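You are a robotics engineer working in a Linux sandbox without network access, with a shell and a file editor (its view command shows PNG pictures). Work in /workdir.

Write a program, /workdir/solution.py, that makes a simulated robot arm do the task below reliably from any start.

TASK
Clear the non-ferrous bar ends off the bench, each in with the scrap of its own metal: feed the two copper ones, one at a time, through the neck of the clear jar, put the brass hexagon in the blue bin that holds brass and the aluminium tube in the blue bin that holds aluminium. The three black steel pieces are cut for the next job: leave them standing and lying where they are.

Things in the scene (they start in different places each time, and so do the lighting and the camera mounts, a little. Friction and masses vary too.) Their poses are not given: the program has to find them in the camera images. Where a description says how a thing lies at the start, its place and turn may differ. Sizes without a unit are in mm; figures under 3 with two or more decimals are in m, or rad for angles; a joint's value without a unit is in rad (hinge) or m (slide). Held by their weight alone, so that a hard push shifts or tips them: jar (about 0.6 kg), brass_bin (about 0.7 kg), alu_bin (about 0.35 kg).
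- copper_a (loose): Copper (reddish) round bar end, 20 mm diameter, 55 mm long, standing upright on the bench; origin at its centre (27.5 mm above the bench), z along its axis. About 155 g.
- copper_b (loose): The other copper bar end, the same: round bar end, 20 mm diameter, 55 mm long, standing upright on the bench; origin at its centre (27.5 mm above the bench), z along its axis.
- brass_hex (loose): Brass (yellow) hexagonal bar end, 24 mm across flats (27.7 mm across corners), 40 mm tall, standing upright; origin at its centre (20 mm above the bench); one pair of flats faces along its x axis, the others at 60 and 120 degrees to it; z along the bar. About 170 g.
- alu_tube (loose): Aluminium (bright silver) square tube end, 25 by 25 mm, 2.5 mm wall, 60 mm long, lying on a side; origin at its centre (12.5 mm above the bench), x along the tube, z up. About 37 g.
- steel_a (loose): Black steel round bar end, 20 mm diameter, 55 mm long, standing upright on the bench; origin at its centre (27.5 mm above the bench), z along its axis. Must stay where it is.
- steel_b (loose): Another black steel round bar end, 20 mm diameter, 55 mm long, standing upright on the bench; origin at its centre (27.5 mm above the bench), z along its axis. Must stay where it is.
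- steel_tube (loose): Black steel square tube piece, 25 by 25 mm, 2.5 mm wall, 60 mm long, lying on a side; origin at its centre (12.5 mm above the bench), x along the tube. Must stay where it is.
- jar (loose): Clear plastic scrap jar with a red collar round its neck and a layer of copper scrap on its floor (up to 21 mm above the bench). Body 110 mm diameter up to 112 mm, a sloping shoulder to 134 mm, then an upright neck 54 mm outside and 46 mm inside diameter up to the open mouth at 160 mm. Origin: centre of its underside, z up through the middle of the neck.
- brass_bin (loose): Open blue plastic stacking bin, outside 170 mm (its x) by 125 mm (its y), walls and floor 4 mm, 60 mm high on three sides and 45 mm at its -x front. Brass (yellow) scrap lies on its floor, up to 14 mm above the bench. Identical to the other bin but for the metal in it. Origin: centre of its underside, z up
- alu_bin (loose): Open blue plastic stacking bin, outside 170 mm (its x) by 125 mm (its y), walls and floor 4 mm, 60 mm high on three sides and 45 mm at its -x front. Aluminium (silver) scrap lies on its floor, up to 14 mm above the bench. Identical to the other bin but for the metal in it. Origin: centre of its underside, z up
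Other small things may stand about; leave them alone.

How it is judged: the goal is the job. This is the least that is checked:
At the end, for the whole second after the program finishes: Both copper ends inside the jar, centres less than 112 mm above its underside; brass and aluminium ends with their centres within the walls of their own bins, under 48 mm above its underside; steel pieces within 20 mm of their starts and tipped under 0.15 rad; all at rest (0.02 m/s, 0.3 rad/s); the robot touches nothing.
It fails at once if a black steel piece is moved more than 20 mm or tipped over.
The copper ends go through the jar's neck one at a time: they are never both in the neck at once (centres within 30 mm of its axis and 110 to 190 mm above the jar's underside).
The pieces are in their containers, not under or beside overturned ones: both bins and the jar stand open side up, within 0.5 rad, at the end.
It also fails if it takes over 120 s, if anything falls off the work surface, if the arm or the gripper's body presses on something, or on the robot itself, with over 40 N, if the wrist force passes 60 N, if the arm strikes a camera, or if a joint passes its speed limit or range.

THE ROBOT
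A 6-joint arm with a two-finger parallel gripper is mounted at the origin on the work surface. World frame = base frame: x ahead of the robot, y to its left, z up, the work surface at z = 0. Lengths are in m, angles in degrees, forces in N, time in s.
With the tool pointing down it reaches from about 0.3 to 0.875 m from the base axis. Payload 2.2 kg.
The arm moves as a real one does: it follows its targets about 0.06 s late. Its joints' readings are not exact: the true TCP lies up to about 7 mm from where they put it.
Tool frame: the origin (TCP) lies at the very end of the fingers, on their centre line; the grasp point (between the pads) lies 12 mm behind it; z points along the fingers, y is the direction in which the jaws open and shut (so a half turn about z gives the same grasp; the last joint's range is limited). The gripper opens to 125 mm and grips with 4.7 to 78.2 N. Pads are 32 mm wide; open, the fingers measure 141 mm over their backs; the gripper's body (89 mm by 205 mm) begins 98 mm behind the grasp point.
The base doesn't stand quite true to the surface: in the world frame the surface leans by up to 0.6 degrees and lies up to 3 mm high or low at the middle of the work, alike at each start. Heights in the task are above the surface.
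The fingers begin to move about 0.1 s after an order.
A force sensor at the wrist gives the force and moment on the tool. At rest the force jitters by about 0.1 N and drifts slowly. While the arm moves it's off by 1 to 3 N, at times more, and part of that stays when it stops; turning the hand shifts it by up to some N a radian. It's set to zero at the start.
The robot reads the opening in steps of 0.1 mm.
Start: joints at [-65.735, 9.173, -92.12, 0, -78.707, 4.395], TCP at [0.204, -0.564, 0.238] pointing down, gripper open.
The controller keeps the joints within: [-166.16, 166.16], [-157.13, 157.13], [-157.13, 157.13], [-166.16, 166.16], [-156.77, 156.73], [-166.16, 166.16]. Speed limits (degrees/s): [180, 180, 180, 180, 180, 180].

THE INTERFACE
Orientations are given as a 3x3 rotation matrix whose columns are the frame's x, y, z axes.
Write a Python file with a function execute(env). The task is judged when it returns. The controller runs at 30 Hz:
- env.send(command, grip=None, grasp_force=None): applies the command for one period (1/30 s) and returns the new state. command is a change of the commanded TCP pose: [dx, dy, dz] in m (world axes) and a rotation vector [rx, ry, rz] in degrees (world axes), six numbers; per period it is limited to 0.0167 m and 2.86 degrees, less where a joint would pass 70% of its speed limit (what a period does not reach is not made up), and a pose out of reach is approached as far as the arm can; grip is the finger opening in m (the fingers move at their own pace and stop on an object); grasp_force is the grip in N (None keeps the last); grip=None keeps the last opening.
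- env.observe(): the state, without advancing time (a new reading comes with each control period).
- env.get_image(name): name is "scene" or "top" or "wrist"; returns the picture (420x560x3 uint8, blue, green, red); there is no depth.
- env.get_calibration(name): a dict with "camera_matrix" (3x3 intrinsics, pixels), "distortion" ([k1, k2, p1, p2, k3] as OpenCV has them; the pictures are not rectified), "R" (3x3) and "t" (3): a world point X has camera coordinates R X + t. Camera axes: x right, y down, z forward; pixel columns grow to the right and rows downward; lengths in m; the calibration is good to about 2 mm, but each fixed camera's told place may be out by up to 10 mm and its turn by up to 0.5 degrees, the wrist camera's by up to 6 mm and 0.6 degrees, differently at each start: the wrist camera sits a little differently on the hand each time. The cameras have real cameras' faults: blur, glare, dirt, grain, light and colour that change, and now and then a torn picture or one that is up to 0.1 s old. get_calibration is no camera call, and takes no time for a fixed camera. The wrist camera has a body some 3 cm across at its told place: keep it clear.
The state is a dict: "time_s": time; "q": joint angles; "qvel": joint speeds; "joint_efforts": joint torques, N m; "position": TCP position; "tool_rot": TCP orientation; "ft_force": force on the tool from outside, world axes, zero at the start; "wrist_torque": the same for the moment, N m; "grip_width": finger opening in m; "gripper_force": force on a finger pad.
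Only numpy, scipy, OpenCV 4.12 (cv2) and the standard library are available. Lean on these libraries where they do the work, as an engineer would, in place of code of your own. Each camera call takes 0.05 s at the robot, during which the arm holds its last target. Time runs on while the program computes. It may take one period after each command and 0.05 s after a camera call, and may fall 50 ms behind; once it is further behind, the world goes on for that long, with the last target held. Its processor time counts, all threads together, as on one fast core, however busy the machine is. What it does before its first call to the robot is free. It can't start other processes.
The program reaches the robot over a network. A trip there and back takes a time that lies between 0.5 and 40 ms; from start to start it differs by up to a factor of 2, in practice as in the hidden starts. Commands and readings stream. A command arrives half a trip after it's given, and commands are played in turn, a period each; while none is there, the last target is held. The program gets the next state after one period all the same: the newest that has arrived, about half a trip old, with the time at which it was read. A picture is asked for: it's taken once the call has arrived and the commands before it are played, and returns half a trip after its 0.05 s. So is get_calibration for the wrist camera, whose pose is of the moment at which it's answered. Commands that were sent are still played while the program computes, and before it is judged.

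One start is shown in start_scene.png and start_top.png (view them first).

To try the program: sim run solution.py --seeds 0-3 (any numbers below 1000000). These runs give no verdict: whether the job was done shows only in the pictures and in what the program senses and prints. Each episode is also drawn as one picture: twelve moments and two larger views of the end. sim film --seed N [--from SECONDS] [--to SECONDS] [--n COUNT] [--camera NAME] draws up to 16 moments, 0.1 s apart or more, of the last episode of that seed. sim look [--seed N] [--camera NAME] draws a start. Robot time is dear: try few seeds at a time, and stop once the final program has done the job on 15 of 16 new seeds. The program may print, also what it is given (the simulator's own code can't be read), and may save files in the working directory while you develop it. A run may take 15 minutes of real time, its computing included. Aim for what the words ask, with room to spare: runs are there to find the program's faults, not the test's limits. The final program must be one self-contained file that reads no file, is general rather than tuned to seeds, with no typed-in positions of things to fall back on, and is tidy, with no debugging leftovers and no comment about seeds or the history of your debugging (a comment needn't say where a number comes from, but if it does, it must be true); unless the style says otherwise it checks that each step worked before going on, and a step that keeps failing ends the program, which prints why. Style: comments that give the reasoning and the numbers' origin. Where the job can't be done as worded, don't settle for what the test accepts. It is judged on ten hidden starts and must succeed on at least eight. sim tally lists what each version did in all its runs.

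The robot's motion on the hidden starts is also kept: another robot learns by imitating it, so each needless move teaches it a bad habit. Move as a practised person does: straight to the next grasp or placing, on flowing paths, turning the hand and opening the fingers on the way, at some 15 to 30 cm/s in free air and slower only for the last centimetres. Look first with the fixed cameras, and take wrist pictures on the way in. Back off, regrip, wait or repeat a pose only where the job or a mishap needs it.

View /workdir/start_scene.png

View /workdir/start_top.png

```bash
cd /workdir; ls -la; sim --help; nproc; python3 -V
```

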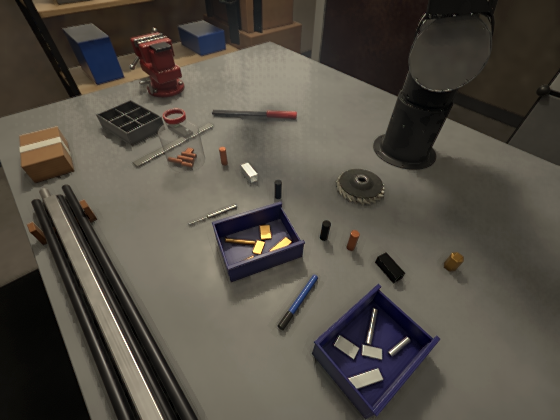

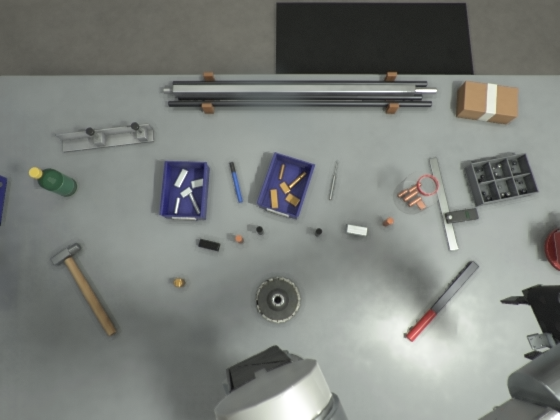

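```text
total 516
drwxr-xr-x  3 agent agent   4096 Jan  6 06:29 .
drwxr-xr-x 23 root  root    4096 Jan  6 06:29 ..
drwxr-xr-x  2 agent agent   4096 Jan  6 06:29 pics
-rw-r--r--  1 agent agent 269978 Jan  1  1970 start_scene.png
-rw-r--r--  1 agent agent 244846 Jan  1  1970 start_top.png
usage: sim [-h] {run,look,film,tally} ...

positional arguments:
  {run,look,film,tally}

options:
  -h, --help            show this help message and exit
4
Python 3.13.15
```

```bash
cd /workdir; for c in run look film tally; do sim $c --help; done; ls pics; python3 -c "import scipy,cv2,numpy;print(scipy.__version__,cv2.__version__,numpy.__version__)"; pip list 2>/dev/null
```

```text
usage: sim run [-h] [--seeds SEEDS] [--film] program

positional arguments:
  program

options:
  -h, --help     show this help message and exit
  --seeds SEEDS
  --film
usage: sim look [-h] [--seed SEED] [--camera CAMERA]

options:
  -h, --help       show this help message and exit
  --seed SEED
  --camera CAMERA
usage: sim film [-h] [--seed SEED] [--from START] [--to STOP] [--n N]
                [--camera CAMERA]

options:
  -h, --help       show this help message and exit
  --seed SEED
  --from START
  --to STOP
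  --n N
  --camera CAMERA
usage: sim tally [-h] [program]

positional arguments:
  program

options:
  -h, --help  show this help message and exit
1.16.1 4.12.0 2.3.5
```

```bash
cd /workdir; mkdir -p data; cat > cap.py <<'E'
import pickle, numpy as np, glob, os
def execute(env):
    d={'s':env.observe()}
    for n in ('scene','top','wrist'):
        d[n]=[env.get_image(n) for _ in range(3)]
        d[n+'_c']=env.get_calibration(n)
    d['s2']=env.observe()
    k=len(glob.glob('data/cap_*.pkl'))
    pickle.dump(d,open('data/cap_%s.pkl'%int(abs(d['top_c']['t'][0])*1e7),'wb'))
    np.set_printoptions(precision=4,suppress=True)
    print(int(abs(d['top_c']['t'][0])*1e7), d['s2']['time_s'])
    for n in ('scene','top','wrist'):
        c=d[n+'_c']; R=np.array(c['R']); print(n,np.array(c['camera_matrix']).ravel(),c['distortion'],-R.T@np.array(c['t']),R.ravel())
    print(d['s'])
E
time sim run cap.py --seeds 0-3; ls data pics
```

```text
seed 0: ran (1.96 s)
  peaks (forces smoothed over 0.04 s; joint_speed as a share of its limit): {'wrist_N': 0.16, 'joint_speed': 0.0}
  printed:
    88688 0.65
    scene [288.3222   0.     279.5      0.     288.3222 209.5      0.       0.
       1.    ] [-0.0091  0.0116  0.      0.      0.    ] [0.788  0.3258 0.5839] [-0.7506  0.6607  0.0103  0.5082  0.5871 -0.6301 -0.4223 -0.4678 -0.7764]
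    top [380.52     0.     282.4488   0.     380.03   209.4737   0.       0.
       1.    ] [-0.0541  0.0611 -0.001  -0.0001 -0.0206] [ 0.2905 -0.0159  1.1715] [-0.0101 -0.9999 -0.0035 -0.9811  0.0106 -0.1931  0.1932  0.0014 -0.9812]
    wrist [342.4663   0.     279.5962   0.     341.9762 205.8863   0.       0.
       1.    ] [-0.0549  0.062   0.0002 -0.     -0.021 ] [ 0.2419 -0.6332  0.4433] [-0.9405 -0.3399 -0.0023 -0.33    0.9116  0.2451 -0.0812  0.2313 -0.9695]
    {'time_s': 0.0, 'q': array([-65.7281,   9.1741, -92.1252,   0.1465, -78.71  ,   4.3944]), 'qvel': array([ 0.0909, -0.0426, -0.1005, -0.0205, -0.0681,  0.0153]), 'joint_efforts': array([ -0.2705, -43.7174,  34.0778,  -1.9186,   0.0283,   0.0013]), 'position': array([ 0.2049, -0.5638,  0.2383]), 'tool_rot': array([[ 0.3395, -0.9406,  0.0022],
           [-0.9406, -0.3395,  0.0012],
           [-0.0004, -0.0025, -1.    ]]), 'ft_force': array([0., 0., 0.]), 'wrist_torque': array([-0.0001, -0.0011,  0.0007]), 'gripper_force': 0.0, 'grip_width': 0.12500799999999998}
seed 1: ran (1.93 s)
  peaks (forces smoothed over 0.04 s; joint_speed as a share of its limit): {'wrist_N': 0.16, 'joint_speed': 0.0}
  printed:
    256773 0.625
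    scene [288.3222   0.     279.5      0.     288.3222 209.5      0.       0.
       1.    ] [-0.0091  0.0116  0.      0.      0.    ] [0.7931 0.3035 0.5431] [-0.7142  0.6999  0.0055  0.5377  0.5537 -0.6358 -0.4481 -0.4511 -0.7718]
    top [380.52     0.     282.4488   0.     380.03   209.4737   0.       0.
       1.    ] [-0.0541  0.0611 -0.001  -0.0001 -0.0206] [ 0.2671 -0.0042  1.19  ] [-0.0422 -0.999  -0.0156 -0.9788  0.0444 -0.2001  0.2006  0.0069 -0.9796]
    wrist [342.4663   0.     279.5962   0.     341.9762 205.8863   0.       0.
       1.    ] [-0.0549  0.062   0.0002 -0.     -0.021 ] [ 0.2419 -0.6332  0.4433] [-0.9405 -0.3399 -0.0023 -0.33    0.9116  0.2451 -0.0812  0.2313 -0.9695]
    {'time_s': 0.0, 'q': array([-65.728 ,   9.1742, -92.1253,   0.1464, -78.71  ,   4.3946]), 'qvel': array([ 0.0206,  0.007 , -0.0855,  0.0176,  0.1277,  0.104 ]), 'joint_efforts': array([ -0.2692, -43.7253,  34.0807,  -1.9177,   0.0349,   0.0045]), 'position': array([ 0.2049, -0.5638,  0.2383]), 'tool_rot': array([[ 0.3395, -0.9406,  0.0022],
           [-0.9406, -0.3395,  0.0012],
           [-0.0004, -0.0025, -1.    ]]), 'ft_force': array([0., 0., 0.]), 'wrist_torque': array([0.013 , 0.0086, 0.0049]), 'gripper_force': 0.0, 'grip_width': 0.12500799999999998}
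seed 2: ran (1.97 s)
  peaks (forces smoothed over 0.04 s; joint_speed as a share of its limit): {'wrist_N': 0.16, 'joint_speed': 0.0}
  printed:
    194721 0.6583
    scene [288.3222   0.     279.5      0.     288.3222 209.5      0.       0.
       1.    ] [-0.0091  0.0116  0.      0.      0.    ] [0.8055 0.3367 0.5649] [-0.7471  0.6646 -0.0144  0.5112  0.5605 -0.6515 -0.4249 -0.4941 -0.7585]
    top [380.52     0.     282.4488   0.     380.03   209.4737   0.       0.
       1.    ] [-0.0541  0.0611 -0.001  -0.0001 -0.0206] [0.2818 0.0103 1.2015] [ 0.0112 -0.9997  0.0222 -0.9802 -0.0153 -0.1976  0.1979 -0.0195 -0.98  ]
    wrist [342.4663   0.     279.5962   0.     341.9762 205.8863   0.       0.
       1.    ] [-0.0549  0.062   0.0002 -0.     -0.021 ] [ 0.2419 -0.6332  0.4434] [-0.9405 -0.3399 -0.0023 -0.33    0.9116  0.2451 -0.0812  0.2313 -0.9695]
    {'time_s': 0.0, 'q': array([-65.7279,   9.1742, -92.1253,   0.1465, -78.7101,   4.3946]), 'qvel': array([ 0.0079, -0.0565,  0.0661,  0.0585,  0.0784, -0.0595]), 'joint_efforts': array([ -0.2704, -43.7306,  34.0775,  -1.9187,   0.0288,  -0.0054]), 'position': array([ 0.2049, -0.5638,  0.2383]), 'tool_rot': array([[ 0.3395, -0.9406,  0.0022],
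           [-0.9406, -0.3395,  0.0012],
           [-0.0004, -0.0025, -1.    ]]), 'ft_force': array([0., 0., 0.]), 'wrist_torque': array([-0.0002,  0.0019,  0.0014]), 'gripper_force': 0.0, 'grip_width': 0.12500799999999998}
seed 3: ran (2.02 s)
  peaks (forces smoothed over 0.04 s; joint_speed as a share of its limit): {'wrist_N': 0.16, 'joint_speed': 0.0}
  printed:
    15945 0.7083
    scene [288.3222   0.     279.5      0.     288.3222 209.5      0.       0.
       1.    ] [-0.0091  0.0116  0.      0.      0.    ] [0.8066 0.3207 0.5673] [-0.7376  0.6752 -0.0077  0.5224  0.5634 -0.6401 -0.4279 -0.4761 -0.7682]
    top [380.52     0.     282.4488   0.     380.03   209.4737   0.       0.
       1.    ] [-0.0541  0.0611 -0.001  -0.0001 -0.0206] [ 0.2954 -0.0054  1.1993] [ 0.0233 -0.9997 -0.0089 -0.9857 -0.0215 -0.1673  0.1671  0.0127 -0.9859]
    wrist [342.4663   0.     279.5962   0.     341.9762 205.8863   0.       0.
       1.    ] [-0.0549  0.062   0.0002 -0.     -0.021 ] [ 0.2419 -0.6332  0.4434] [-0.9405 -0.3398 -0.0023 -0.33    0.9116  0.2451 -0.0812  0.2313 -0.9695]
    {'time_s': 0.0, 'q': array([-65.728 ,   9.1741, -92.1254,   0.1465, -78.7099,   4.3945]), 'qvel': array([-0.0088,  0.0399,  0.0125,  0.0788, -0.0034, -0.0356]), 'joint_efforts': array([ -0.2755, -43.7395,  34.0762,  -1.912 ,   0.0316,  -0.002 ]), 'position': array([ 0.2049, -0.5638,  0.2383]), 'tool_rot': array([[ 0.3395, -0.9406,  0.0022],
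           [-0.9406, -0.3395,  0.0012],
           [-0.0004, -0.0025, -1.    ]]), 'ft_force': array([0., 0., 0.]), 'wrist_torque': array([-0.0102,  0.0016,  0.0078]), 'gripper_force': 0.0, 'grip_width': 0.12500799999999998}
4 run
data:
cap_15945.pkl
cap_194721.pkl
cap_256773.pkl
cap_88688.pkl

pics:

real	0m20.503s
user	0m0.029s
sys	0m0.013s
```

```bash
cd /workdir; sim run cap.py --seeds 4-15 | grep -A2 printed | grep -v -e scene -e printed -e '--' | awk '{printf "%s ",$1}'; cat > view.py <<'E'
import pickle,glob,cv2,numpy as np,os
fs=sorted(glob.glob('data/cap_*.pkl'),key=os.path.getmtime)
D=[]
for i,f in enumerate(fs):
    d=pickle.load(open(f,'rb')); D.append(d)
pickle.dump(D,open('data/all.pkl','wb'))
for n in('top','scene','wrist'):
  for k in range(0,len(D),8):
    ims=[d[n][0] for d in D[k:k+8]]
    if n=='top': ims=[cv2.resize(i[110:330,110:500],None,fx=2,fy=2,interpolation=cv2.INTER_CUBIC) for i in ims]
    cv2.imwrite(f'pics/{n}{k}.png',np.vstack([np.hstack(ims[j:j+2]) for j in range(0,8,2)]))
E
python3 view.py
```

View /workdir/pics/top0.png

View /workdir/pics/top8.png

View /workdir/pics/scene0.png

View /workdir/pics/wrist0.png

```text
377719 23182 213088 486897 373471 100516 260454 114804 80521 106525 177381 56013
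```

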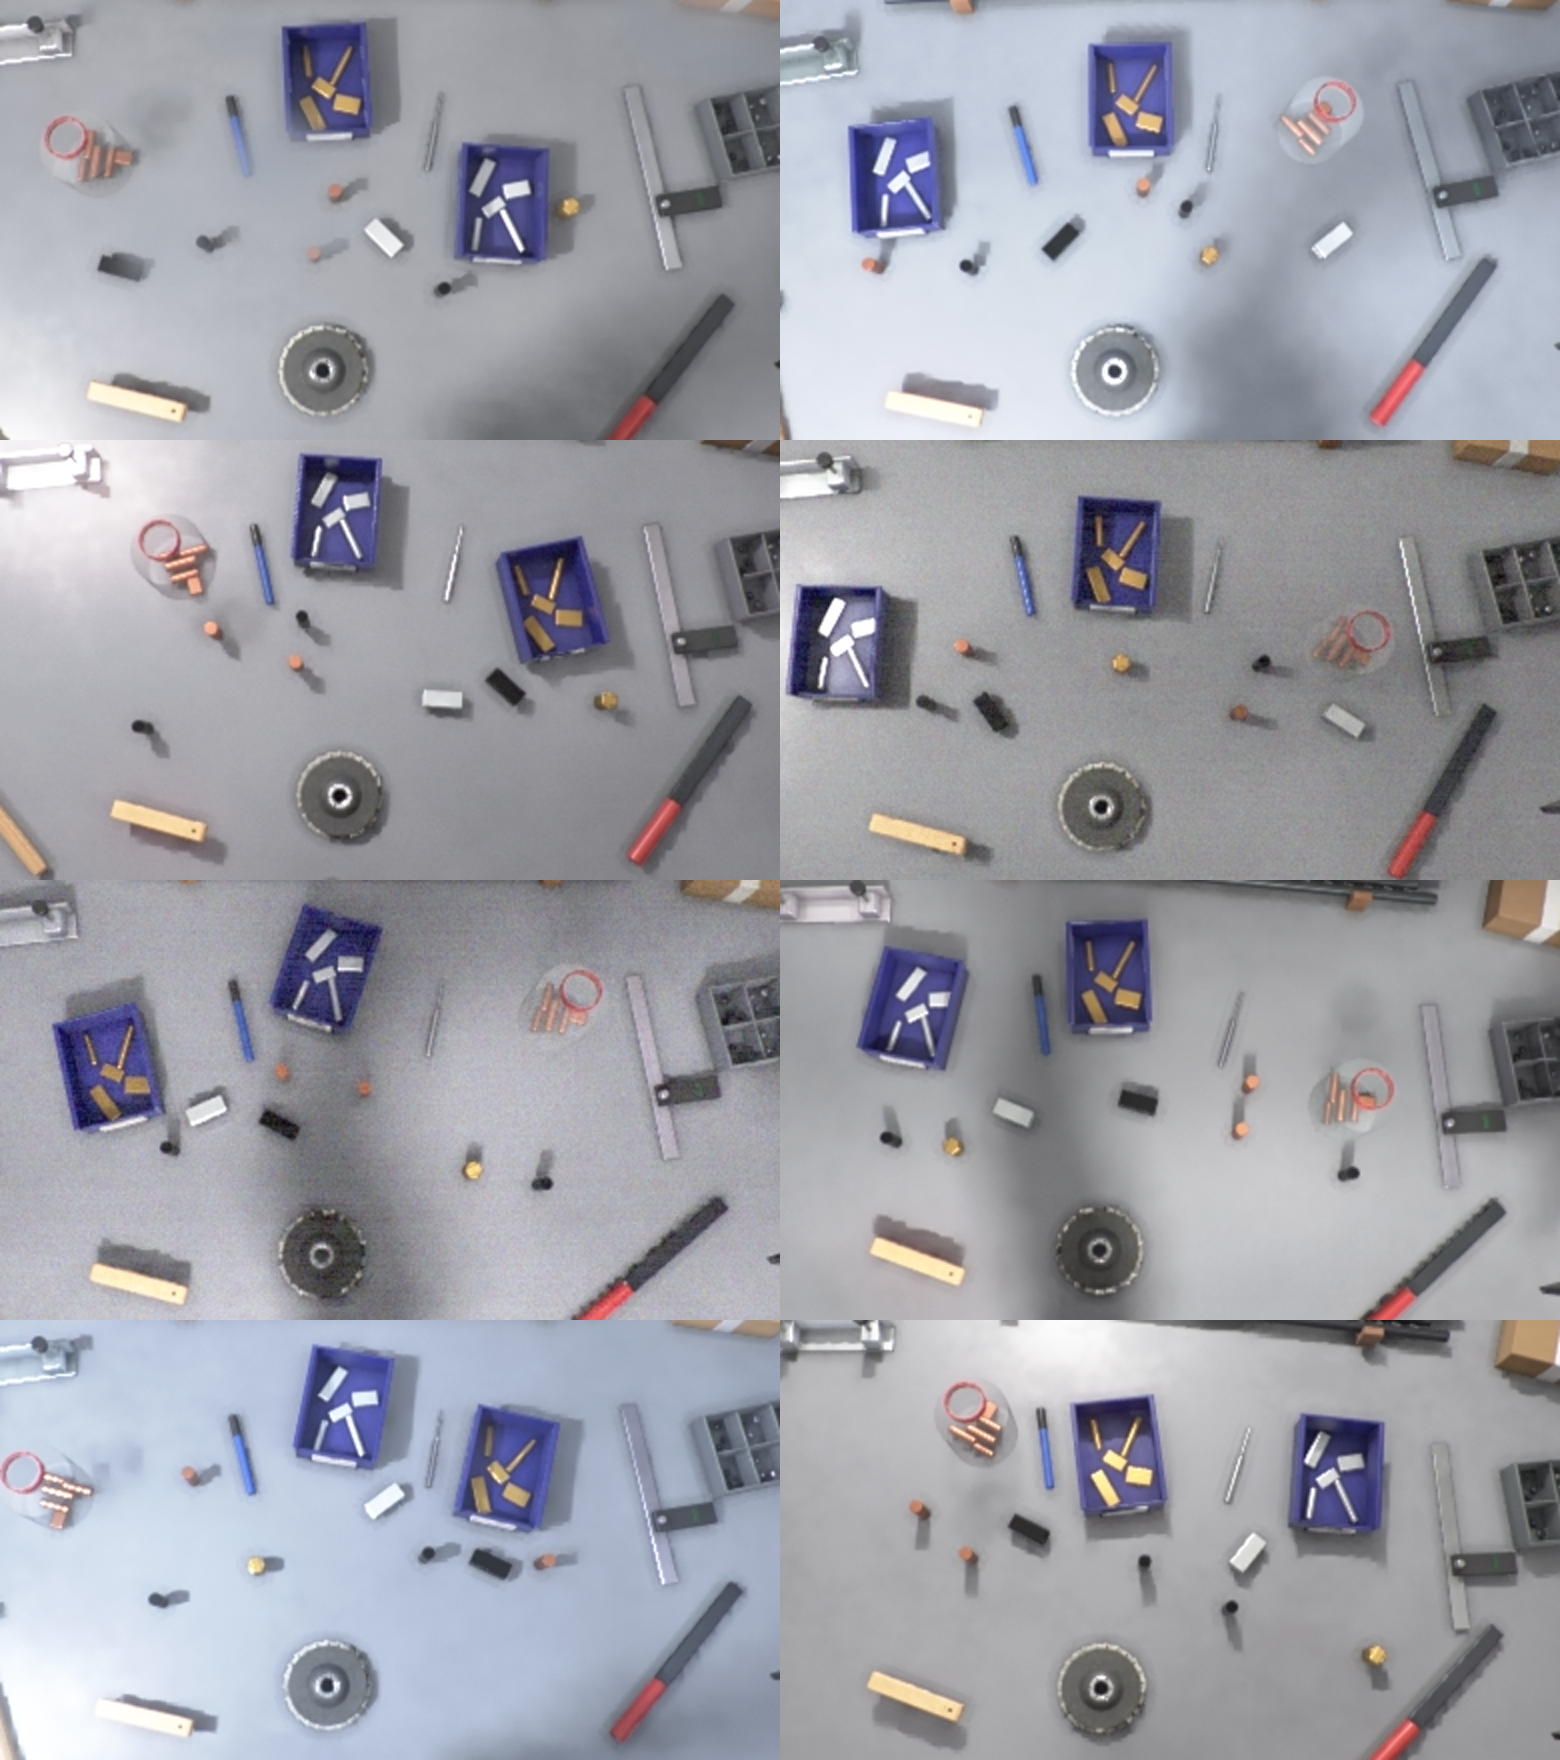

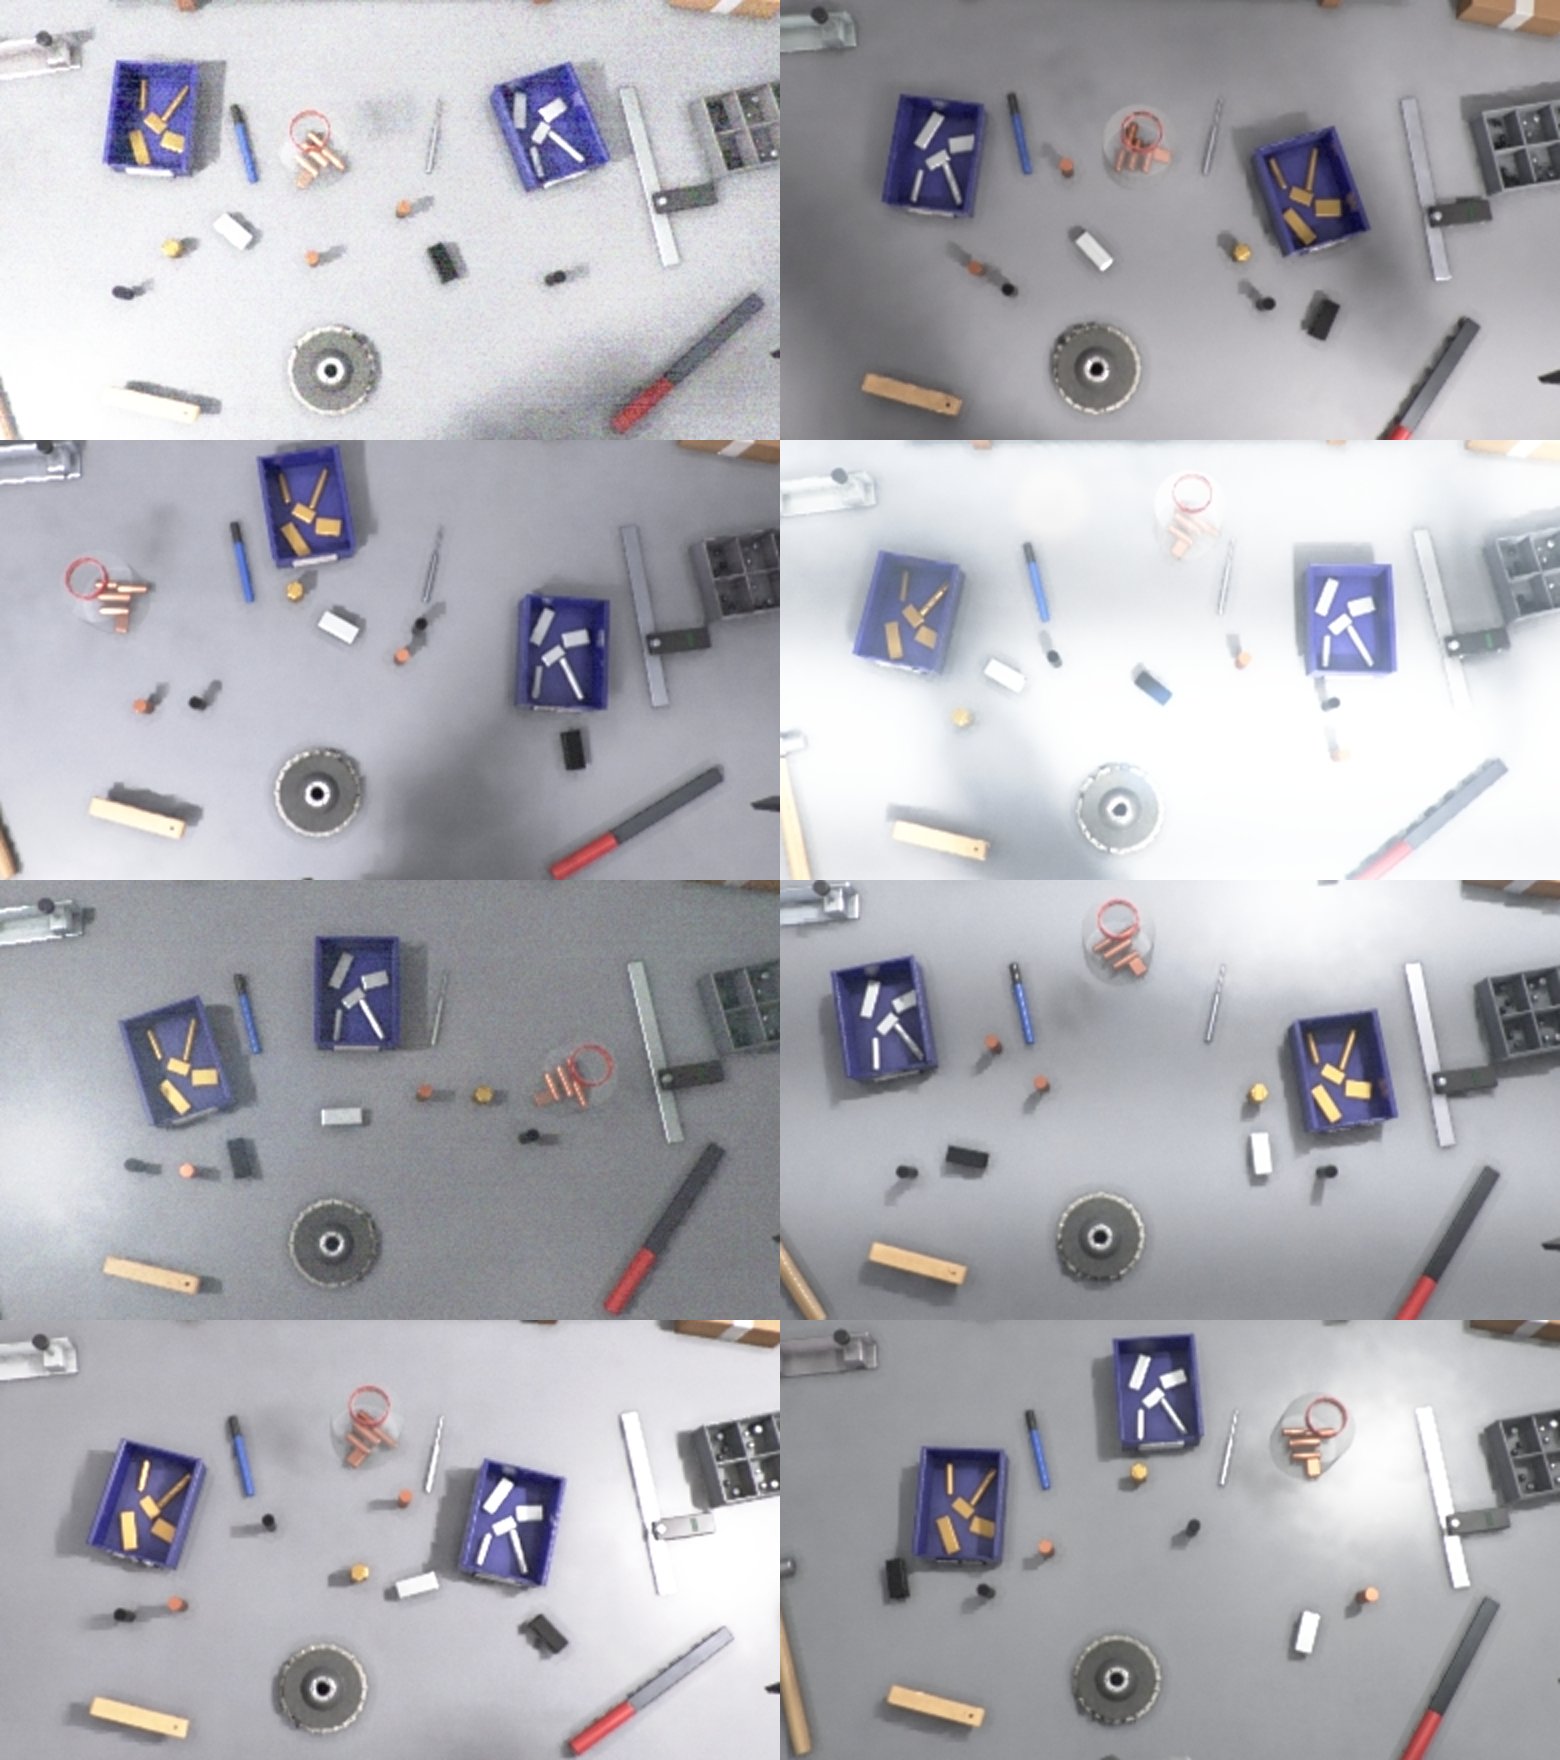

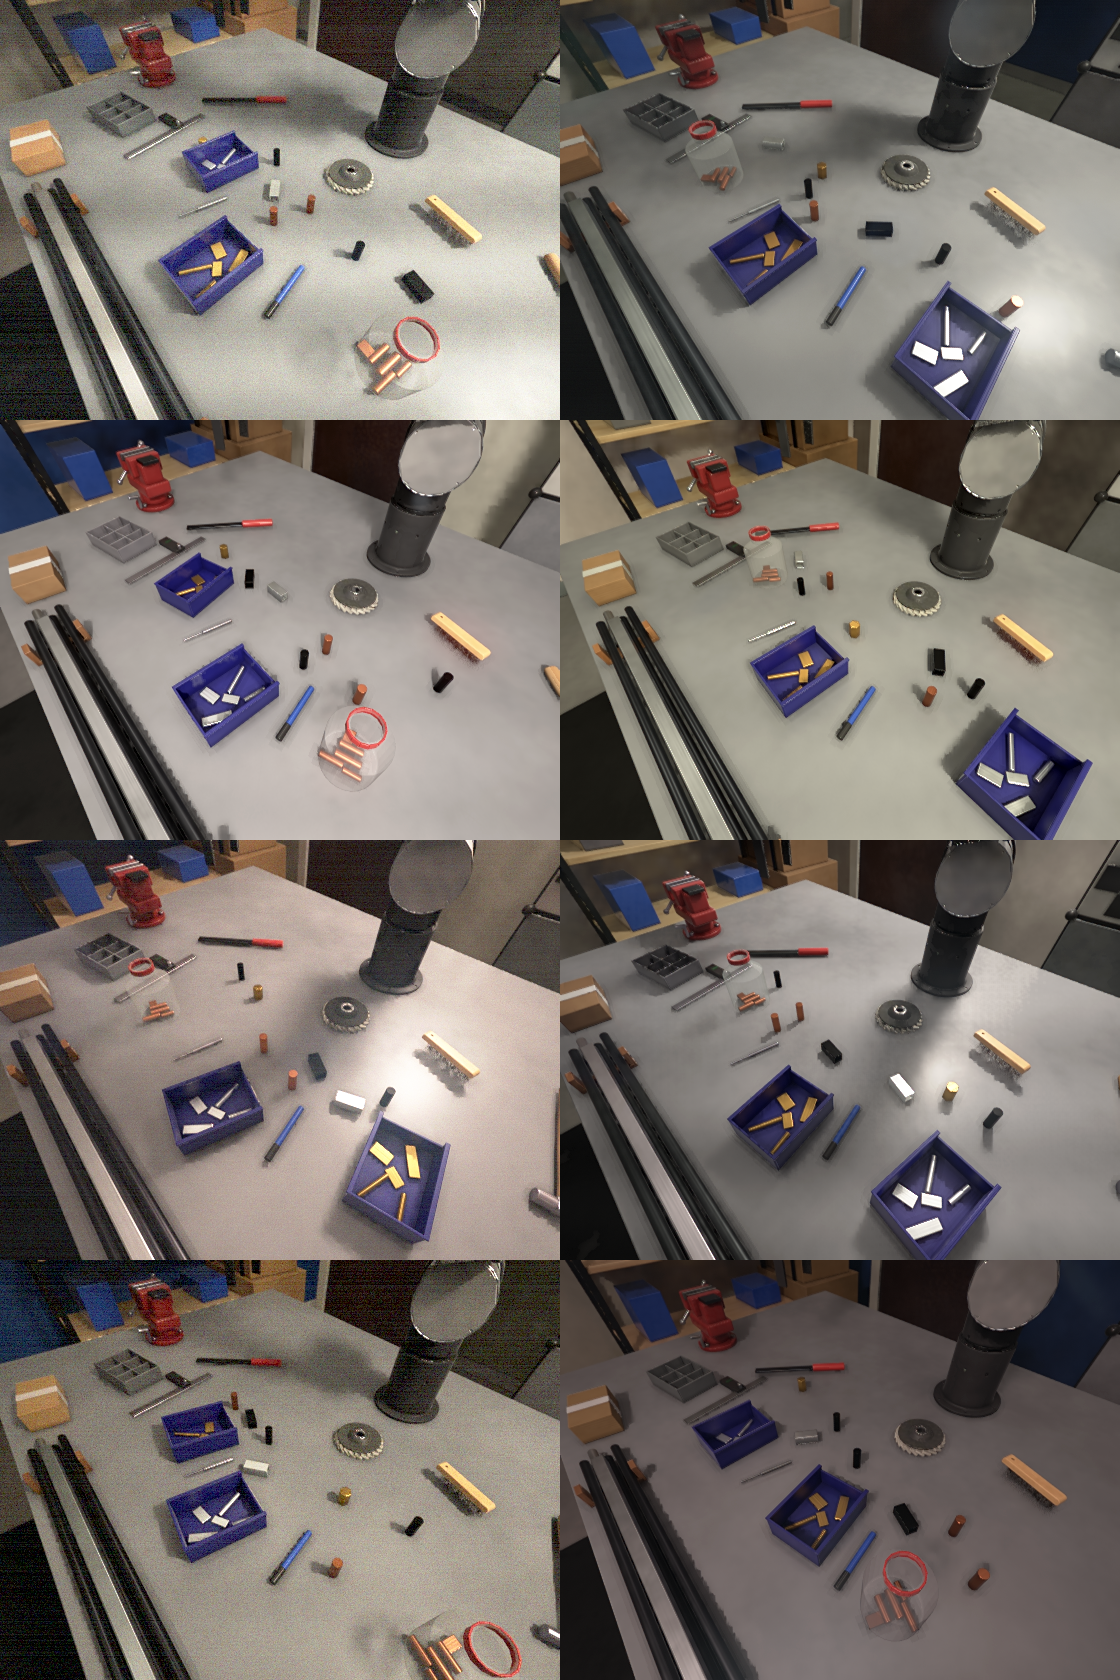

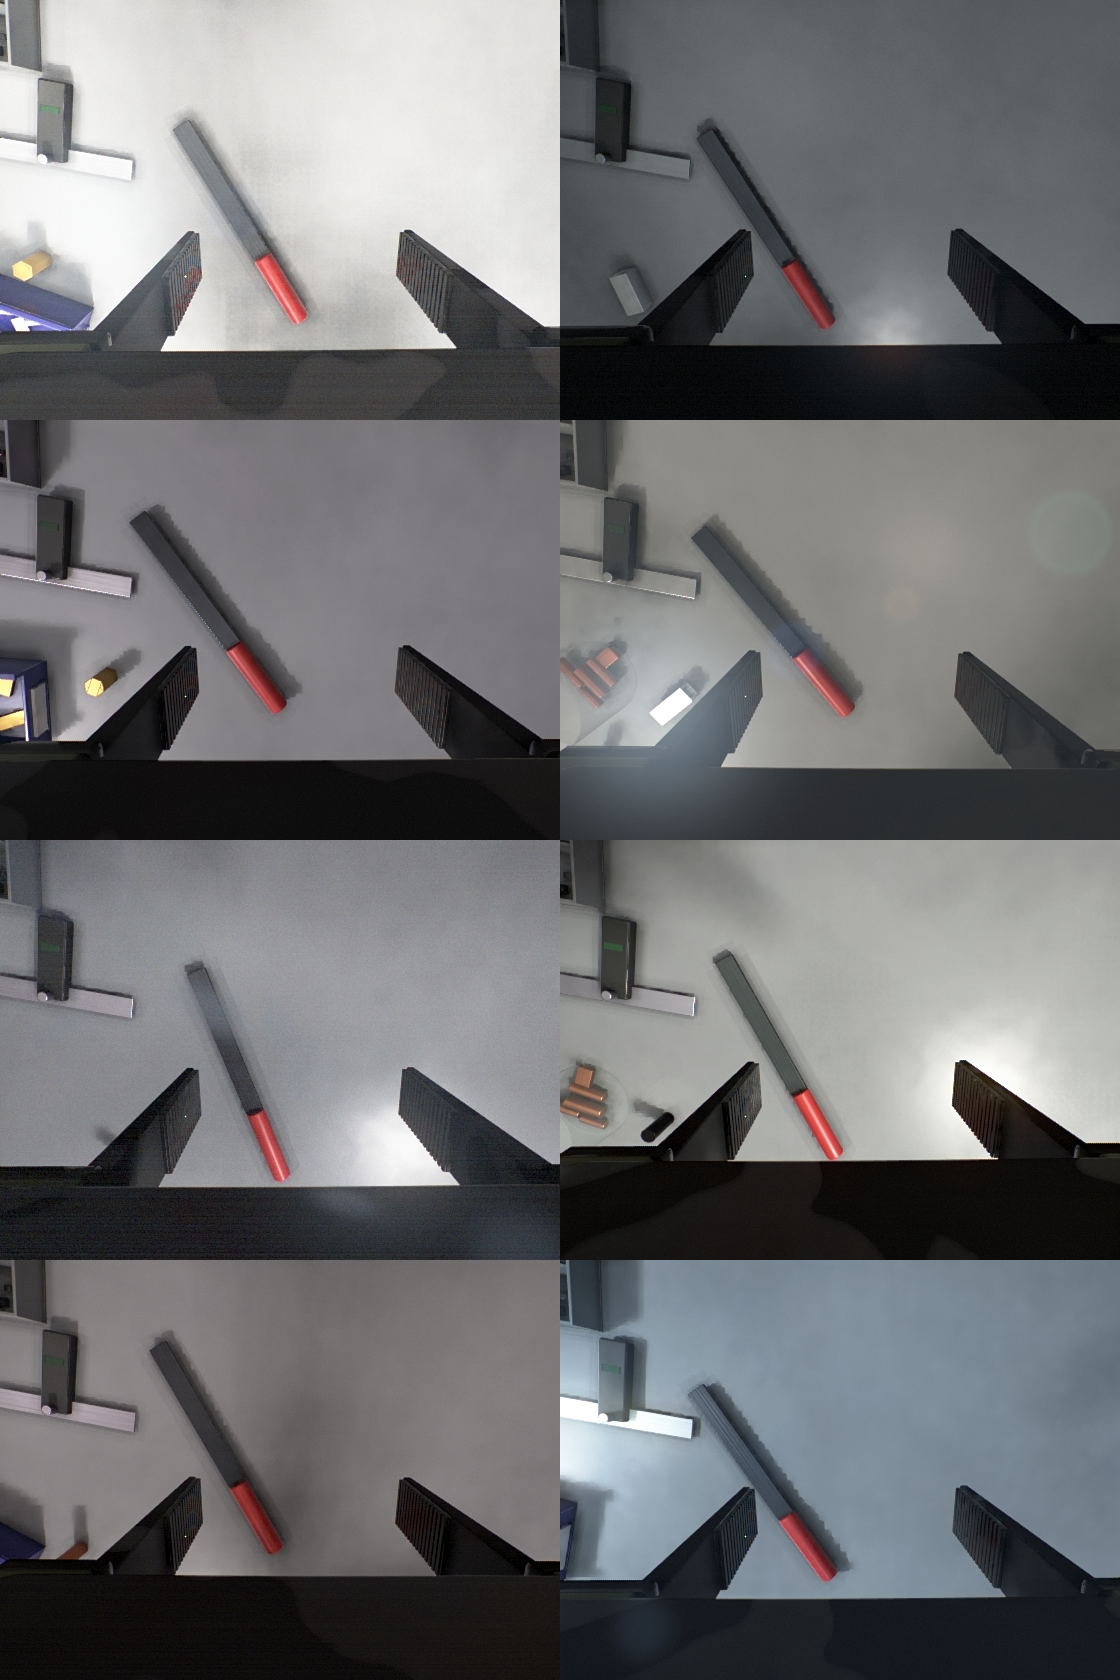

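```bash
cd /workdir; cat > v2.py <<'E'
import pickle,cv2,numpy as np
D=pickle.load(open('data/all.pkl','rb'))
def bird(img,c,z,res=.00125):
    xs=np.arange(.95,.2,-res); ys=np.arange(.62,-.62,-res)
    P=np.stack(np.broadcast_arrays(xs[:,None],ys[None],z),-1).reshape(-1,3)
    uv=cv2.projectPoints(P,cv2.Rodrigues(np.array(c['R']))[0],np.array(c['t']),np.array(c['camera_matrix']),np.array(c['distortion']))[0].reshape(len(xs),len(ys),2).astype('f4')
    o=cv2.remap(img,uv,None,cv2.INTER_CUBIC)
    for x in np.arange(.3,.95,.1):
        for y in np.arange(-.6,.61,.1): cv2.circle(o,(int((.62-y)/res),int((.95-x)/res)),1,(0,255,0),-1)
    return o
cv2.imwrite('pics/b.png',np.vstack([np.hstack([bird(np.mean(D[i][n],0).astype('u1'),D[i][n+'_c'],.025) for n in('top','scene')]) for i in (11,7)]))
cv2.imwrite('pics/w.png',np.vstack([np.hstack([cv2.resize(D[i]['wrist'][0][215:355,140:470],None,fx=3,fy=3,interpolation=cv2.INTER_CUBIC) for i in p]) for p in ((0,3),(5,6),(8,9),(11,12))]))
for d in D: print([np.round([i.mean() for i in d[n]],1) for n in('top','scene','wrist')])
E
python3 v2.py
```

View /workdir/pics/b.png

View /workdir/pics/w.png

```text
[array([147.6, 147.6, 147.6]), array([135.8, 131. , 137.2]), array([178.5, 178.5, 178.6])]
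[array([170.6, 170.6, 170.6]), array([106.6, 107.6, 105. ]), array([76.5, 76.6, 76.7])]
[array([141.6, 141.7, 141.7]), array([126.2, 128.5, 126.4]), array([93.5, 93.5, 93.5])]
[array([132.5, 134.6, 135. ]), array([112.7, 113.8, 109.6]), array([115.2, 115.2, 115.2])]
[array([140.6, 151.9, 135.2]), array([124.3, 122.9, 124. ]), array([117.3, 118. , 118.1])]
[array([139.4, 142.8, 140.4]), array([104.6, 103.3, 104.8]), array([119.6, 119.6, 119.6])]
[array([172.2, 170.3, 174.5]), array([104.2, 103.7, 104. ]), array([83.4, 83. , 83.4])]
[array([146.3, 141.2, 141.4]), array([73. , 72.3, 73. ]), array([108.5, 108.7, 108.8])]
[array([192.4, 200.4, 200.3]), array([124.4, 124.3, 120. ]), array([122.6, 122.6, 122.7])]
[array([129.7, 129.7, 130.2]), array([142.3, 147.3, 140.6]), array([118.4, 118.5, 118.6])]
[array([154.8, 154.7, 154.7]), array([115.4, 111.3, 112.7]), array([114.8, 114.7, 114.7])]
[array([219.1, 221.5, 213.6]), array([86.3, 85.2, 84.6]), array([116.2, 116.2, 116.1])]
[array([129.5, 129.5, 129.4]), array([134.1, 134.5, 134.1]), array([112.9, 112.9, 112.9])]
[array([154.4, 152.6, 150.6]), array([112. , 115.6, 116.6]), array([118.3, 118.4, 118.4])]
[array([162.7, 160.2, 156.4]), array([127.8, 125.1, 129.9]), array([80.6, 80. , 81.4])]
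[array([139.1, 139.1, 135.7]), array([84.1, 83.7, 83.9]), array([131.8, 131.8, 131.8])]
```

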